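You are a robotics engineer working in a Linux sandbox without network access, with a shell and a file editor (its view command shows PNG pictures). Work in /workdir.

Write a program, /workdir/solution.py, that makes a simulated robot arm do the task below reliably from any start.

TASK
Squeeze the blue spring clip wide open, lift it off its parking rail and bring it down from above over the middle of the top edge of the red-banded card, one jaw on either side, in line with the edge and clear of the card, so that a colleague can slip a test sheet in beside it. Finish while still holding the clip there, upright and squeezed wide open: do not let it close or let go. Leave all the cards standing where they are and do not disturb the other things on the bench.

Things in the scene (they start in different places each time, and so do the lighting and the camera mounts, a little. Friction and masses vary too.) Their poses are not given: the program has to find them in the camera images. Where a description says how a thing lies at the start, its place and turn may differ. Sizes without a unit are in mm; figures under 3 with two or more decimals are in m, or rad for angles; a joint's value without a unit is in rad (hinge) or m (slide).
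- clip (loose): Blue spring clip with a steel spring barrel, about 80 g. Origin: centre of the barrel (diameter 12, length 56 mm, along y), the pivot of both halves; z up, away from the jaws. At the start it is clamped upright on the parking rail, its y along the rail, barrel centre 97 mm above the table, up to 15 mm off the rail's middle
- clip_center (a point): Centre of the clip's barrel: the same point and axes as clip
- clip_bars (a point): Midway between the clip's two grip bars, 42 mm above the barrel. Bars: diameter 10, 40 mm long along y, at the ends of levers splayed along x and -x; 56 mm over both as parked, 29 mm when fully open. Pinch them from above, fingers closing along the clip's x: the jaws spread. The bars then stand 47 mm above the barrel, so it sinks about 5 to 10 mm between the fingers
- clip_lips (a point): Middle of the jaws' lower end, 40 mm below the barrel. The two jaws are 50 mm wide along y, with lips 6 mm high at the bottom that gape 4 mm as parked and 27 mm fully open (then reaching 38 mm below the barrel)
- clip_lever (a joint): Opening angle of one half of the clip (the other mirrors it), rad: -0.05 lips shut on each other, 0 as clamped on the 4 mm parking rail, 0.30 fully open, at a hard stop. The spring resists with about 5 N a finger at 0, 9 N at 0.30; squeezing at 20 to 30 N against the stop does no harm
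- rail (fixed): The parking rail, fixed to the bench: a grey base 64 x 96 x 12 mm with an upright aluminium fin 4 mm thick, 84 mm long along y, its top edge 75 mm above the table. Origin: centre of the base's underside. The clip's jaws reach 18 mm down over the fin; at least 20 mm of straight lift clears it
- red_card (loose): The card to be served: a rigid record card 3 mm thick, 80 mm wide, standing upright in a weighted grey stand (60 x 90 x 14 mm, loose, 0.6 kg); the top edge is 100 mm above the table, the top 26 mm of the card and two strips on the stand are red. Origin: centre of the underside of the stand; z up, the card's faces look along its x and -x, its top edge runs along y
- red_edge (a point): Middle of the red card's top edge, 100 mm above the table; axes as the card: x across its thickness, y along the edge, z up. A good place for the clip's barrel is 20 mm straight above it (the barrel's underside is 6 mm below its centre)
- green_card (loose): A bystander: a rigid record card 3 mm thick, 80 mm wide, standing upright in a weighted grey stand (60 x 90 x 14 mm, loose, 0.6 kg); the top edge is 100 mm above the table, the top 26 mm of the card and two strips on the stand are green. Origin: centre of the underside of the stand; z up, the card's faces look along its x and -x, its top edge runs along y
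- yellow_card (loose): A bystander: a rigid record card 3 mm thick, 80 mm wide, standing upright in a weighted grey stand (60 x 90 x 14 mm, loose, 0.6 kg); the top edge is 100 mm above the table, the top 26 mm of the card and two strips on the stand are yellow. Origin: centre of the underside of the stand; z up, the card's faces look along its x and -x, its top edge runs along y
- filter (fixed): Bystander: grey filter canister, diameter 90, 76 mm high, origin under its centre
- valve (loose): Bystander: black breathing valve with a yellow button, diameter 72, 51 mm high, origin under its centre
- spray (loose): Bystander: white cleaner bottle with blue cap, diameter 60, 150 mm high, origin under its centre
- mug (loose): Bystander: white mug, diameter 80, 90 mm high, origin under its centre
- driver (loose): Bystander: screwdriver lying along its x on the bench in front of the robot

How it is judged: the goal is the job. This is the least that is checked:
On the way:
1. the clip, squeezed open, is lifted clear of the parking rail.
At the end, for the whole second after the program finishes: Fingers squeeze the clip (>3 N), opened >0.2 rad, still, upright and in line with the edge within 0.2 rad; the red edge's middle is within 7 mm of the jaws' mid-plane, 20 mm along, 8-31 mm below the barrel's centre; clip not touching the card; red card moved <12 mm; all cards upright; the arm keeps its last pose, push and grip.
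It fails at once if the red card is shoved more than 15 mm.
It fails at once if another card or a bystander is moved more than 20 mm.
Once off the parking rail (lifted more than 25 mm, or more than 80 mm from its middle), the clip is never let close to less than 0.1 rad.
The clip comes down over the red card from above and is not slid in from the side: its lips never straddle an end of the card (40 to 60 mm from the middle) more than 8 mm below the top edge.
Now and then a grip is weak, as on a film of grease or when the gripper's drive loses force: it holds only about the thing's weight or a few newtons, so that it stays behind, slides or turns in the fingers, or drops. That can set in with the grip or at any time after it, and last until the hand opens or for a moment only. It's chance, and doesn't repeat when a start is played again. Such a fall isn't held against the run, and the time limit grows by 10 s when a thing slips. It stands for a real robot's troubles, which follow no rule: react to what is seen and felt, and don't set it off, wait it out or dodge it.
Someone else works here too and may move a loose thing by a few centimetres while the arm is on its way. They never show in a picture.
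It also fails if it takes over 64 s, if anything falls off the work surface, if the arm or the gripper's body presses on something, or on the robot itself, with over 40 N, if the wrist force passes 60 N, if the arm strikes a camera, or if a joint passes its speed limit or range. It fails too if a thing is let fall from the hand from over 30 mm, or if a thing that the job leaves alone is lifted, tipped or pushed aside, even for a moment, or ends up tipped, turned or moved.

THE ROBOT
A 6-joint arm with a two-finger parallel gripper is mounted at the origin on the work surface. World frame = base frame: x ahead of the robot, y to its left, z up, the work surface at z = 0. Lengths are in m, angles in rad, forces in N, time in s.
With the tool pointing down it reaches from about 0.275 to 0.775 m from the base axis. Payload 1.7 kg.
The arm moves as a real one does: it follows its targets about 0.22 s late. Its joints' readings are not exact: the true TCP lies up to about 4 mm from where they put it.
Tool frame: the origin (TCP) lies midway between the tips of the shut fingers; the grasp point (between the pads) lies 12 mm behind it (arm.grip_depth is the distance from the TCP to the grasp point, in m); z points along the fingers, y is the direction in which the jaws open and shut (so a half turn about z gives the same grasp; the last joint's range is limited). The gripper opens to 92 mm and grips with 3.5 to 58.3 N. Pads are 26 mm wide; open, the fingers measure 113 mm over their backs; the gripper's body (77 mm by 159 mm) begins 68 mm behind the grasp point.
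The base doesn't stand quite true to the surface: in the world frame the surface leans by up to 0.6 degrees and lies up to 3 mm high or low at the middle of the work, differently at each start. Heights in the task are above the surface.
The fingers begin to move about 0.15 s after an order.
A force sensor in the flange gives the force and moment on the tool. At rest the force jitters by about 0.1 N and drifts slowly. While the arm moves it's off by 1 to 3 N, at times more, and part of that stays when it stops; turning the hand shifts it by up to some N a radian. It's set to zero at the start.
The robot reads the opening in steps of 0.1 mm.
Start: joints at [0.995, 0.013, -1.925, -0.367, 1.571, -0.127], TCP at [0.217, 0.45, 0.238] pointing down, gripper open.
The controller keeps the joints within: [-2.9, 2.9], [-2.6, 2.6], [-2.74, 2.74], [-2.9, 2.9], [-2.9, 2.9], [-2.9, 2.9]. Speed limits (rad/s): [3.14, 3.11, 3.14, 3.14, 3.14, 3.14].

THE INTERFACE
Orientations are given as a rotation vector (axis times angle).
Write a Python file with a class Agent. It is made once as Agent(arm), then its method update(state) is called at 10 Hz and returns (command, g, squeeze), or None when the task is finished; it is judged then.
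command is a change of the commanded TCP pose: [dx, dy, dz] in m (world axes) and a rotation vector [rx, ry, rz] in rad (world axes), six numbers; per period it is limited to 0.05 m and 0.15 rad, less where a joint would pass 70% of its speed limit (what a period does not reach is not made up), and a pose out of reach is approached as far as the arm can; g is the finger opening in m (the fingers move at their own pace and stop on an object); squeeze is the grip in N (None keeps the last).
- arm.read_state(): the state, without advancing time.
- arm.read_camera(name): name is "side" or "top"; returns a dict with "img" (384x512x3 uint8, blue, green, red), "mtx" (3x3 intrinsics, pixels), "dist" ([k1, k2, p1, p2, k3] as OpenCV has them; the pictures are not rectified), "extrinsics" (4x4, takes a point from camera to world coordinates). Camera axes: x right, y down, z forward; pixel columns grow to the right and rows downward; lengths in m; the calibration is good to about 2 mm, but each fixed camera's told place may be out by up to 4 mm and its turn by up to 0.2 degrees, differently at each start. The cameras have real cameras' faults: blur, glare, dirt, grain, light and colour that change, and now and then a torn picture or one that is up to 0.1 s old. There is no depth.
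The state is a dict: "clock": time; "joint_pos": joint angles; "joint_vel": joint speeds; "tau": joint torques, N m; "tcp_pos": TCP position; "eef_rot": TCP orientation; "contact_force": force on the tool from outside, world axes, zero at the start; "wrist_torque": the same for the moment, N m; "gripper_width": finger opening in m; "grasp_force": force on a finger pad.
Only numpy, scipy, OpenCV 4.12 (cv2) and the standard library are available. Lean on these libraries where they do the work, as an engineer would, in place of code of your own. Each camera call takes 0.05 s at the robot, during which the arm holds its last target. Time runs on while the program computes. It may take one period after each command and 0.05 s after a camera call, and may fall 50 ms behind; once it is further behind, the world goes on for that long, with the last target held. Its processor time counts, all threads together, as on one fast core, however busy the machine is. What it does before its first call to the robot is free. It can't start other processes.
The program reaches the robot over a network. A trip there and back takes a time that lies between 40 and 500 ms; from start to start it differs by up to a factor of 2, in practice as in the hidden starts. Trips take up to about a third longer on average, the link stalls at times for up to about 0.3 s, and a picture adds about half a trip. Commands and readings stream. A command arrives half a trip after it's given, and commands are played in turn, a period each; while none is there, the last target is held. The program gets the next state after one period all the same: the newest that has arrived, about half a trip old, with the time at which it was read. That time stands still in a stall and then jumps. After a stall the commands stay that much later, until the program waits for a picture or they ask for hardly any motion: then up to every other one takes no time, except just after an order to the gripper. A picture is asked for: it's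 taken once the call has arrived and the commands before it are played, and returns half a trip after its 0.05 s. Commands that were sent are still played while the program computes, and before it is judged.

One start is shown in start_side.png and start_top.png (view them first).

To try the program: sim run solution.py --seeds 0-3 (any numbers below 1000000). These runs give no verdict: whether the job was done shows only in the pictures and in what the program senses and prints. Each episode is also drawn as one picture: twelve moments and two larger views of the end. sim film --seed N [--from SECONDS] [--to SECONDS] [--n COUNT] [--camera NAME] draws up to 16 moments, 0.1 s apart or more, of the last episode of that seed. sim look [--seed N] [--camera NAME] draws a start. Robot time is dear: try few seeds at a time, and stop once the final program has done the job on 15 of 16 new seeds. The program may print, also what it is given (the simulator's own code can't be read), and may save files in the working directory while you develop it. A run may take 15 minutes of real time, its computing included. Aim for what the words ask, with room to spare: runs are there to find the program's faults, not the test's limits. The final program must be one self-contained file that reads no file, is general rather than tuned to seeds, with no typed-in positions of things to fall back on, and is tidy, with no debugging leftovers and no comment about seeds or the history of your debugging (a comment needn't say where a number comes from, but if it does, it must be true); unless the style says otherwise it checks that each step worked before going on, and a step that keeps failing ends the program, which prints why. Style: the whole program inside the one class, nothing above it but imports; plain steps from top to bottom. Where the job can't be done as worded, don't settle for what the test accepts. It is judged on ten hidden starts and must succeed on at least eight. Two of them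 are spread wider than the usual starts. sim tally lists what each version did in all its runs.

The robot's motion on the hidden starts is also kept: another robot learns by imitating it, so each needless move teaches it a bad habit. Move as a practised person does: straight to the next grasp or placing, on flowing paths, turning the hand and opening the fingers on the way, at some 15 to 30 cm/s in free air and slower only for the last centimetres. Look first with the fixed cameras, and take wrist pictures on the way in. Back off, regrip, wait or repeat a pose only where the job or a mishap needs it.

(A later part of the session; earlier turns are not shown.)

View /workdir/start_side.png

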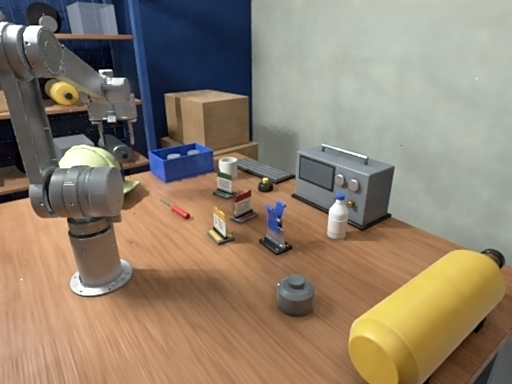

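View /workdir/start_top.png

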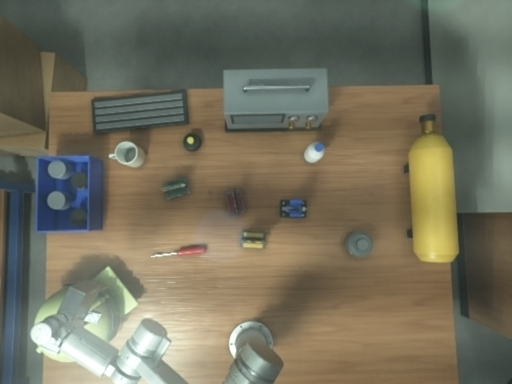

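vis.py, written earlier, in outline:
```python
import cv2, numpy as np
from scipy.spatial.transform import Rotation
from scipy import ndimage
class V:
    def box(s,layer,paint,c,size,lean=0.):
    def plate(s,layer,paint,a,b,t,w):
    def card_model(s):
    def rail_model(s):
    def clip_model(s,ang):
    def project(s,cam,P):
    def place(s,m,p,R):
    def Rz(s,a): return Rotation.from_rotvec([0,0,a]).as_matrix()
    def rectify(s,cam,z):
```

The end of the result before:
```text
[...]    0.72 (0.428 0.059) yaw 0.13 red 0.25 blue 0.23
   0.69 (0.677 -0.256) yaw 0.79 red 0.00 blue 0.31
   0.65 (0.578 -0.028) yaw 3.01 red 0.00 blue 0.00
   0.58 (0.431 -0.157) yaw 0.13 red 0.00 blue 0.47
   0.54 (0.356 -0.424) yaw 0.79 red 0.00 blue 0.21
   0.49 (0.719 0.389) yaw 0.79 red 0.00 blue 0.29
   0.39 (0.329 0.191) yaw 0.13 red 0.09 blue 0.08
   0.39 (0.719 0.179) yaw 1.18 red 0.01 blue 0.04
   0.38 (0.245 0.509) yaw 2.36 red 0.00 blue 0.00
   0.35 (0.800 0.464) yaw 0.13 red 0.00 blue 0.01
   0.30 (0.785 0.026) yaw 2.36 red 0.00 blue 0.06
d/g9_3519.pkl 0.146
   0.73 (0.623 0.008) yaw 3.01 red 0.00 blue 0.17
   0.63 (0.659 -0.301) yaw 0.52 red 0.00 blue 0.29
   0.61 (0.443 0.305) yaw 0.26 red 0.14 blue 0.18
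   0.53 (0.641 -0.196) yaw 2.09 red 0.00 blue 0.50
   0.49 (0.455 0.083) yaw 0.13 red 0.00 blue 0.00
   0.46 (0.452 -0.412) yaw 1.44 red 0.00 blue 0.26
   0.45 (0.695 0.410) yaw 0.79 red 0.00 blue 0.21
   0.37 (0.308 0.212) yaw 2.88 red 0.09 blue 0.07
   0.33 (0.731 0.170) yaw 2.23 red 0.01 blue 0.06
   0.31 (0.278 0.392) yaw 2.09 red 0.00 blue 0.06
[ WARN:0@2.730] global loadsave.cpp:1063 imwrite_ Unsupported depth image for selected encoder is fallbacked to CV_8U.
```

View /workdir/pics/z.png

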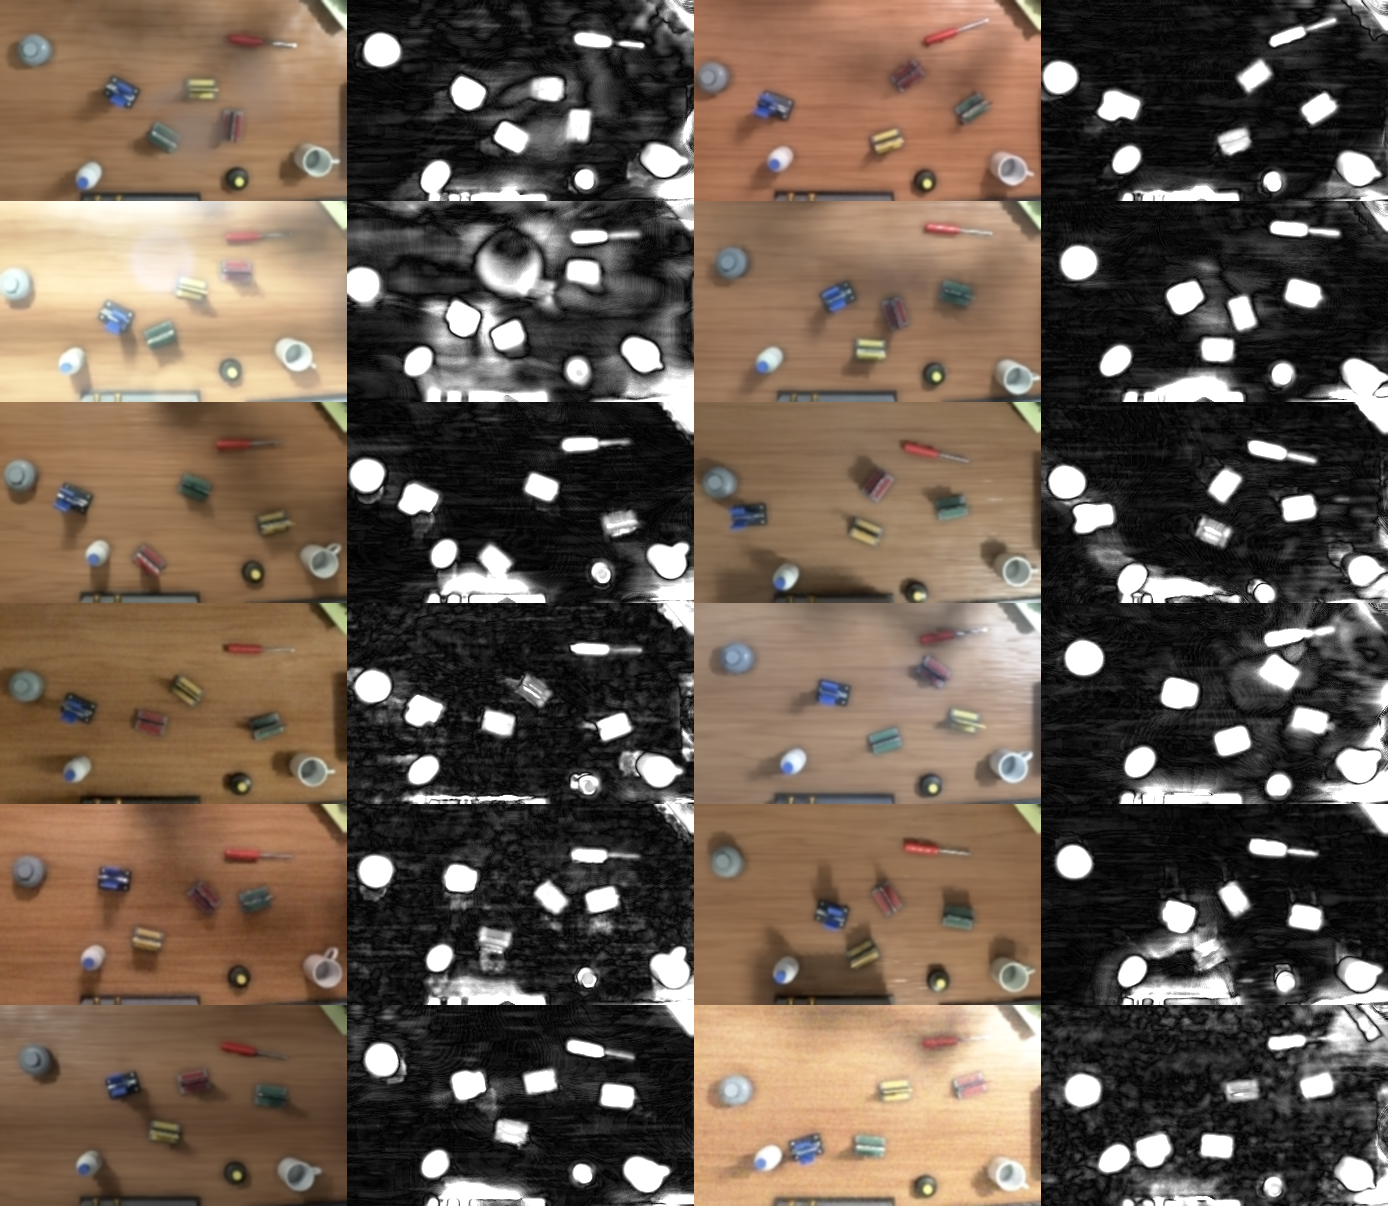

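```bash
cd /workdir; cat > fit.py <<'E'
from vis import *
class F(V):
    SS=4; BLUR=.6
    def pack(s,m):
        names=sorted({t for _,t,_ in m})
        return dict(layer=np.array([l for l,_,_ in m]),paint=np.array([names.index(t) for _,t,_ in m]),pts=np.array([c for _,_,c in m]),names=names)
    def draw(s,cam,m,pts,win,colours=None):
        x0,y0,w,h=win; eye=cam['extrinsics'][:3,3]
        uv=np.rint(((s.project(cam,pts)-[x0,y0]+.5)*s.SS-.5)*16).astype(np.int32)
        mid=pts.mean(1); fc=pts[:,s.FACES].mean(2)
        front=((fc-mid[:,None])*(eye-fc)).sum(-1)>0
        lab=np.zeros((h*s.SS,w*s.SS),np.uint8)
        for i in np.lexsort((-np.linalg.norm((mid-eye)[:,:2],axis=1),m['layer'])):
            for f in np.flatnonzero(front[i]):
                cv2.fillConvexPoly(lab,uv[i,s.FACES[f]],int(1+6*m['paint'][i]+f),cv2.LINE_8,4)
        return lab
    def cover(s,lab,n):
        h,w=lab.shape[0]//s.SS,lab.shape[1]//s.SS
        idx=(np.arange(h*s.SS)[:,None]//s.SS*w+np.arange(w*s.SS)//s.SS)*n+lab
        c=np.bincount(idx.ravel(),minlength=h*w*n).reshape(h,w,n).astype(np.float32)/s.SS**2
        return cv2.GaussianBlur(c,(0,0),s.BLUR)
    def shade(s,lab,col,bg):
        lut=np.zeros((256,4),np.float32); lut[1:len(col)+1,:3]=col; lut[0,3]=1
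        h,w=bg.shape[:2]
        im=cv2.GaussianBlur(cv2.resize(lut.take(lab,0),(w,h),interpolation=cv2.INTER_AREA),(0,0),s.BLUR)
        return im[...,:3]+im[...,3:]*bg
    def window(s,cam,pts,pad=7):
        uv=s.project(cam,pts).reshape(-1,2)
        lo=np.clip(np.floor(uv.min(0)-pad),0,[500,372]).astype(int); hi=np.clip(np.ceil(uv.max(0)+pad),lo+8,[512,384]).astype(int)
        return (*lo,*(hi-lo))
    MIX=np.array([[.114,.587,.299],[1,-.66,-.34],[-.16,-.84,1]],np.float32)*np.array([[1],[1],[1]],np.float32)
    def fit(s,cam,m,pose,p,steps,iters=6,win=None,dbg=None):
        p=np.array(p,float); steps=np.array(steps)
        win=win or s.window(cam,pose(p)); x0,y0,w,h=win
        img=cam['img'][y0:y0+h,x0:x0+w].astype(np.float32)
        img=np.log(img+25)@s.MIX.T if s.LOG else img@s.MIX.T/(img.mean()+10)
        n=1+6*len(m['names']); wt=np.ones(h*w,np.float32)
        for it in range(iters+1):
            lab=s.draw(cam,m,pose(p),win); C=s.cover(lab,n)
            out=(C[...,:1]>.97).astype(np.float32)
            o4=np.dstack([img*out,out]); o4=cv2.GaussianBlur(o4,(0,0),1.5)+.01*cv2.GaussianBlur(o4,(0,0),4)
            bg=o4[...,:3]/(o4[...,3:]+1e-9)
            A=C[...,1:].reshape(-1,n-1); b=(img-C[...,:1]*bg).reshape(-1,3)
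            same=np.kron(np.eye(len(m['names'])),np.eye(6)-1/6)
            wt[:]=1
            for _ in range(2):
                Aw=A*wt[:,None]
                N=Aw.T@A+.1*same+1e-3*np.eye(n-1)
                col=np.linalg.solve(N,Aw.T@b)
                r=b-A@col; e=(r*r).sum(1)/s.SC**2
                wt=(1/(1+e)).astype(np.float32)
            cost=np.log1p(e).sum()
            if it==iters: break
            J=np.array([(s.shade(s.draw(cam,m,pose(p+d),win),col,bg)-s.shade(s.draw(cam,m,pose(p-d),win),col,bg)).reshape(-1,3)/2 for d in np.diag(steps)])
            J=J-A@np.linalg.solve(N,Aw.T@J)
            Jw=(J*wt[:,None]).reshape(len(p),-1)
            H=Jw@J.reshape(len(p),-1).T/s.SC**2
            d=np.linalg.solve(H+.3*np.eye(len(p)),Jw@r.ravel()/s.SC**2)
            p+=np.clip(1.4*d,-3,3)*steps
        if dbg is not None:
            k=img.mean() ; un=lambda x:np.clip(np.exp(x@np.linalg.inv(s.MIX).T)-25 if s.LOG else x@np.linalg.inv(s.MIX).T*(cam['img'][y0:y0+h,x0:x0+w].mean()+10),0,255).astype(np.uint8)
            dbg.append(np.hstack([un(img),un(s.shade(lab,col,bg))]))
        return p,cost,(np.linalg.inv(H)*np.outer(steps,steps) if iters else None),win
    LOG=False; SC=.15
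def tile(ims,n,k=4):
    H=max(i.shape[0] for i in ims);W=max(i.shape[1] for i in ims)
    ims=[cv2.copyMakeBorder(i,0,H-i.shape[0]+1,0,W-i.shape[1]+1,0) for i in ims]
    ims+=[ims[0]*0]*(-len(ims)%n)
    return cv2.resize(np.vstack([np.hstack(ims[i:i+n]) for i in range(0,len(ims),n)]),None,fx=k,fy=k,interpolation=cv2.INTER_CUBIC)
if __name__=='__main__':
    import pickle,glob,time
    np.set_printoptions(precision=1,suppress=True,linewidth=200)
    v=F(); d1=[];d2=[]; res={}
    card=v.pack(v.card_model()); rm=v.rail_model(); rail=v.pack(rm+v.clip_model(0)); isclip=(np.arange(len(rail['pts']))>=len(rm))[:,None,None]
    cp=lambda p:card['pts']@v.Rz(p[2]).T+[p[0],p[1],.1]
    rp=lambda p:(rail['pts']+~isclip*np.array([0,p[3],0]))@v.Rz(p[2]).T+[p[0],p[1],.097]
    for f in sorted(glob.glob('d/g*.pkl')):
        d=pickle.load(open(f,'rb')); o,_,_=v.blobs(d['top'][0]); print(f)
        c=max(o,key=lambda q:q[0]**3*q[3]); r=max(o,key=lambda q:q[4])
        t=time.time()
        win=v.window(d['top'][0],rp([*r[1],0,0]),14)
        st=[v.fit(d['top'][0],rail,rp,[*r[1],a,0],[.002,.002,.06,.002],4,win) for a in np.arange(6)*np.pi/6]
        print('  ',np.array([x[1] for x in st]),time.time()-t)
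        r0=min(st,key=lambda x:x[1])[0]
        for name,m,pose,p0,steps,dbg in(('card',card,cp,[*c[1],c[2]],[.0015,.0015,.04],d1),('rail',rail,rp,r0,[.0015,.0015,.04,.0015],d2)):
          for cam in('top','side'):
            o=[v.fit(d[cam][k],m,pose,p0,steps,8,dbg=dbg if k==0 else None) for k in range(3)]
            P=np.array([x[0] for x in o]); p0=P[0]; res[f,name,cam]=p0
            print('  ',name,cam,P.mean(0)*1000,'rep',P.std(0)*1000,'sd',np.sqrt(np.diag(o[0][2]))*1000)
    pickle.dump(res,open('d/res.pk','wb'))
    cv2.imwrite('pics/z.png',tile(d1,4));cv2.imwrite('pics/z2.png',tile(d2,4))
E
OMP_NUM_THREADS=1 python fit.py
```

View /workdir/pics/z.png

View /workdir/pics/z2.png

```text
d/g0_867.pkl
   [737.4 816.  887.2 890.4 784.9 427.8] 0.36060357093811035
   card top [ 578.4  174.5 1455.7] rep [0.  0.  0.3] sd [0.5 0.3 8. ]
   card side [ 575.6  176.6 1527.7] rep [0.1 0.1 1.6] sd [0.4 0.4 8.3]
   rail top [ 479.9 -146.5 2655.3   11.5] rep [0.  0.  0.3 0. ] sd [0.2 0.3 4.5 0.4]
   rail side [ 475.7 -150.8 2658.2   10.5] rep [0.1 0.2 0.4 0.3] sd [0.3 0.5 3.7 0.6]
d/g10_3613.pkl
   [ 884.6  854.2  904.7 1045.1 1045.2 1023.7] 0.3061549663543701
   card top [427.  117.8 661.3] rep [0.1 0.  2.4] sd [ 0.4  0.5 10.4]
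   card side [430.1 132.1 627.7] rep [0.  0.1 0.4] sd [ 0.3  0.4 10.9]
   rail top [ 516.8 -302.1  563.6    0.6] rep [ 0.5  1.1 12.4  1.1] sd [0.3 0.4 9.2 0.6]
   rail side [ 515.2 -303.7  592.7    3.9] rep [0.4 0.4 1.5 0.4] sd [0.3 0.3 6.9 0.3]
d/g11_3718.pkl
   [435.8 455.4 475.1 537.5 578.1 320.4] 0.3225376605987549
   card top [ 415.2  189.8 3035.6] rep [ 1.3  0.8 10.1] sd [ 0.5  0.8 13.6]
   card side [ 414.1  189.4 3078.8] rep [0.2 0.2 0.8] sd [0.3 0.5 5.9]
   rail top [ 549.5 -160.4 2680.3   13.9] rep [0.1 0.2 0.6 0. ] sd [0.3 0.4 7.3 0.6]
   rail side [ 555.1 -161.9 2663.7   11. ] rep [0.1 0.2 2.8 0.2] sd [0.4 0.5 4.7 0.8]
d/g1_1258.pkl
   [755.1 484.6 734.6 814.2 816.4 786.8] 0.2964053153991699
   card top [ 540.    80.4 1869.7] rep [0.1 0.  5.5] sd [ 0.5  0.4 10.9]
   card side [ 535.3   68.3 1905.7] rep [0.3 0.2 1. ] sd [0.3 0.3 6.2]
   rail top [487.3 -91.4 459.9   3.2] rep [0.  0.2 1.4 0.1] sd [0.2 0.3 5.7 0.5]
   rail side [ 489.5 -103.2  434.3    3.2] rep [0.  0.1 2.6 0.2] sd [0.2 0.3 6.3 0.4]
d/g2_1259.pkl
   [ 901.   884.1  964.7 1088.9 1053.7 1024.1] 0.3215174674987793
   card top [ 674.8  -75.1 2421.5] rep [0.5 0.3 0.4] sd [0.5 0.5 6.9]
   card side [ 678.3  -71.9 2416.2] rep [0.2 0.3 3.3] sd [0.4 0.5 6.6]
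   rail top [ 492.6 -323.8  472.4    4.7] rep [0.  0.4 4.1 0.5] sd [0.3 0.3 9.6 0.6]
   rail side [ 489.6 -319.5  493.7    2. ] rep [0.3 0.5 5.2 0.1] sd [0.3 0.3 5.6 0.3]
d/g3_1257.pkl
   [748.8 735.3 831.7 887.5 911.9 806.1] 0.3482837677001953
   card top [447.1  28.2 928.5] rep [1.2 0.6 8.6] sd [0.4 0.4 8.3]
   card side [440.7  21.  914.8] rep [0.  0.  1.5] sd [0.2 0.2 6.1]
   rail top [ 548.8 -394.7  288.4   -1.2] rep [0.2 0.1 1.1 0.3] sd [0.3 0.5 7.  0.7]
   rail side [ 549.6 -400.1  306.5    7.5] rep [ 0.5  0.1 19.6  0.1] sd [0.3 0.3 7.7 0.4]
d/g4_1255.pkl
   [1013.   998.4 1096.6 1181.9 1177.7 1086.7] 0.39109086990356445
   card top [ 557.8  -66.5 2905.5] rep [0.1 0.1 2.1] sd [0.4 0.5 9.4]
   card side [ 557.3  -64.7 2882.7] rep [0.  0.  0.1] sd [0.3 0.3 5.1]
   rail top [ 521.7 -300.7  465.2   -0.2] rep [0.1 0.4 4.  0.3] sd [0.3 0.4 8.4 0.6]
   rail side [ 522.6 -294.7  456.3    0.1] rep [0.2 0.1 1.3 0.1] sd [0.3 0.3 7.  0.3]
d/g5_2382.pkl
   [559.4 734.  804.7 827.6 797.9 682.1] 0.41120195388793945
   card top [301.5 195.7 164.9] rep [0.1 0.3 4.9] sd [ 0.6  1.  13.2]
   card side [304.5 195.2 -13.5] rep [0.2 0.4 3.5] sd [ 0.5  1.1 13.7]
   rail top [ 467.7 -107.6 -219.5    3.5] rep [0.  0.  0.2 0. ] sd [0.2 0.3 5.3 0.5]
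   rail side [ 469.2 -108.3 -232.     3.3] rep [0.1 0.2 1.1 0.2] sd [0.2 0.4 4.6 0.5]
d/g6_2487.pkl
   [497.2 834.2 928.1 989.8 899.6 748.6] 0.3501288890838623
   card top [ 482.4   94.4 2312.6] rep [0.4 0.4 4.2] sd [0.4 0.4 8.1]
   card side [ 486.9  103.  2309.8] rep [0.1 0.1 1.2] sd [0.3 0.4 5.7]
   rail top [ 424.7 -174.9 -124.    -2.8] rep [0.  0.1 1.8 0.2] sd [0.1 0.4 4.3 0.5]
   rail side [ 429.3 -169.9 -115.6   -2.8] rep [0.7 0.8 2.5 0.7] sd [0.2 0.2 4.1 0.2]
d/g7_2490.pkl
   [675.7 887.7 864.8 911.2 878.7 597.6] 0.3729972839355469
   card top [ 485.9   57.7 2119.9] rep [0.5 0.3 6.4] sd [ 0.5  0.5 12.1]
   card side [ 482.    64.2 2151.3] rep [0.1 0.3 2.3] sd [0.4 0.4 6.9]
   rail top [ 531.5  -98.7 2857.5   10. ] rep [0.1 0.1 1.  0.1] sd [0.2 0.2 4.4 0.3]
   rail side [ 531.9  -92.  2866.9   13.7] rep [0.1 0.3 2.5 0.6] sd [0.3 0.5 6.  0.6]
d/g8_2493.pkl
   [681.5 720.5 920.1 977.1 925.6 841.7] 0.3355879783630371
   card top [430.4  64.2 186.1] rep [0.2 0.  2.1] sd [0.3 0.5 9.3]
   card side [426.1  53.4 186.1] rep [0.1 0.1 1.3] sd [0.2 0.4 6.2]
   rail top [ 439.4 -154.7  278.4    1.6] rep [0.2 0.2 3.4 0.2] sd [0.2 0.4 5.1 0.4]
   rail side [ 439.9 -159.8  278.     4.6] rep [0.  0.  0.3 0.1] sd [0.2 0.3 5.5 0.3]
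d/g9_3519.pkl
   [860.7 805.2 850.2 925.3 969.7 977. ] 0.35404133796691895
   card top [440.3 306.1 316.7] rep [0.1 0.3 2.4] sd [ 0.4  0.4 10. ]
   card side [429.  304.3 288.9] rep [0.  0.1 0.7] sd [0.3 0.5 9.6]
   rail top [ 641.9 -197.8  514.2   10.9] rep [0.6 0.7 5.6 0.8] sd [0.3 0.4 8.5 0.7]
   rail side [ 638.4 -208.9  599.5   20. ] rep [0.3 0.6 6.  1. ] sd [0.4 0.4 8.8 0.4]
```

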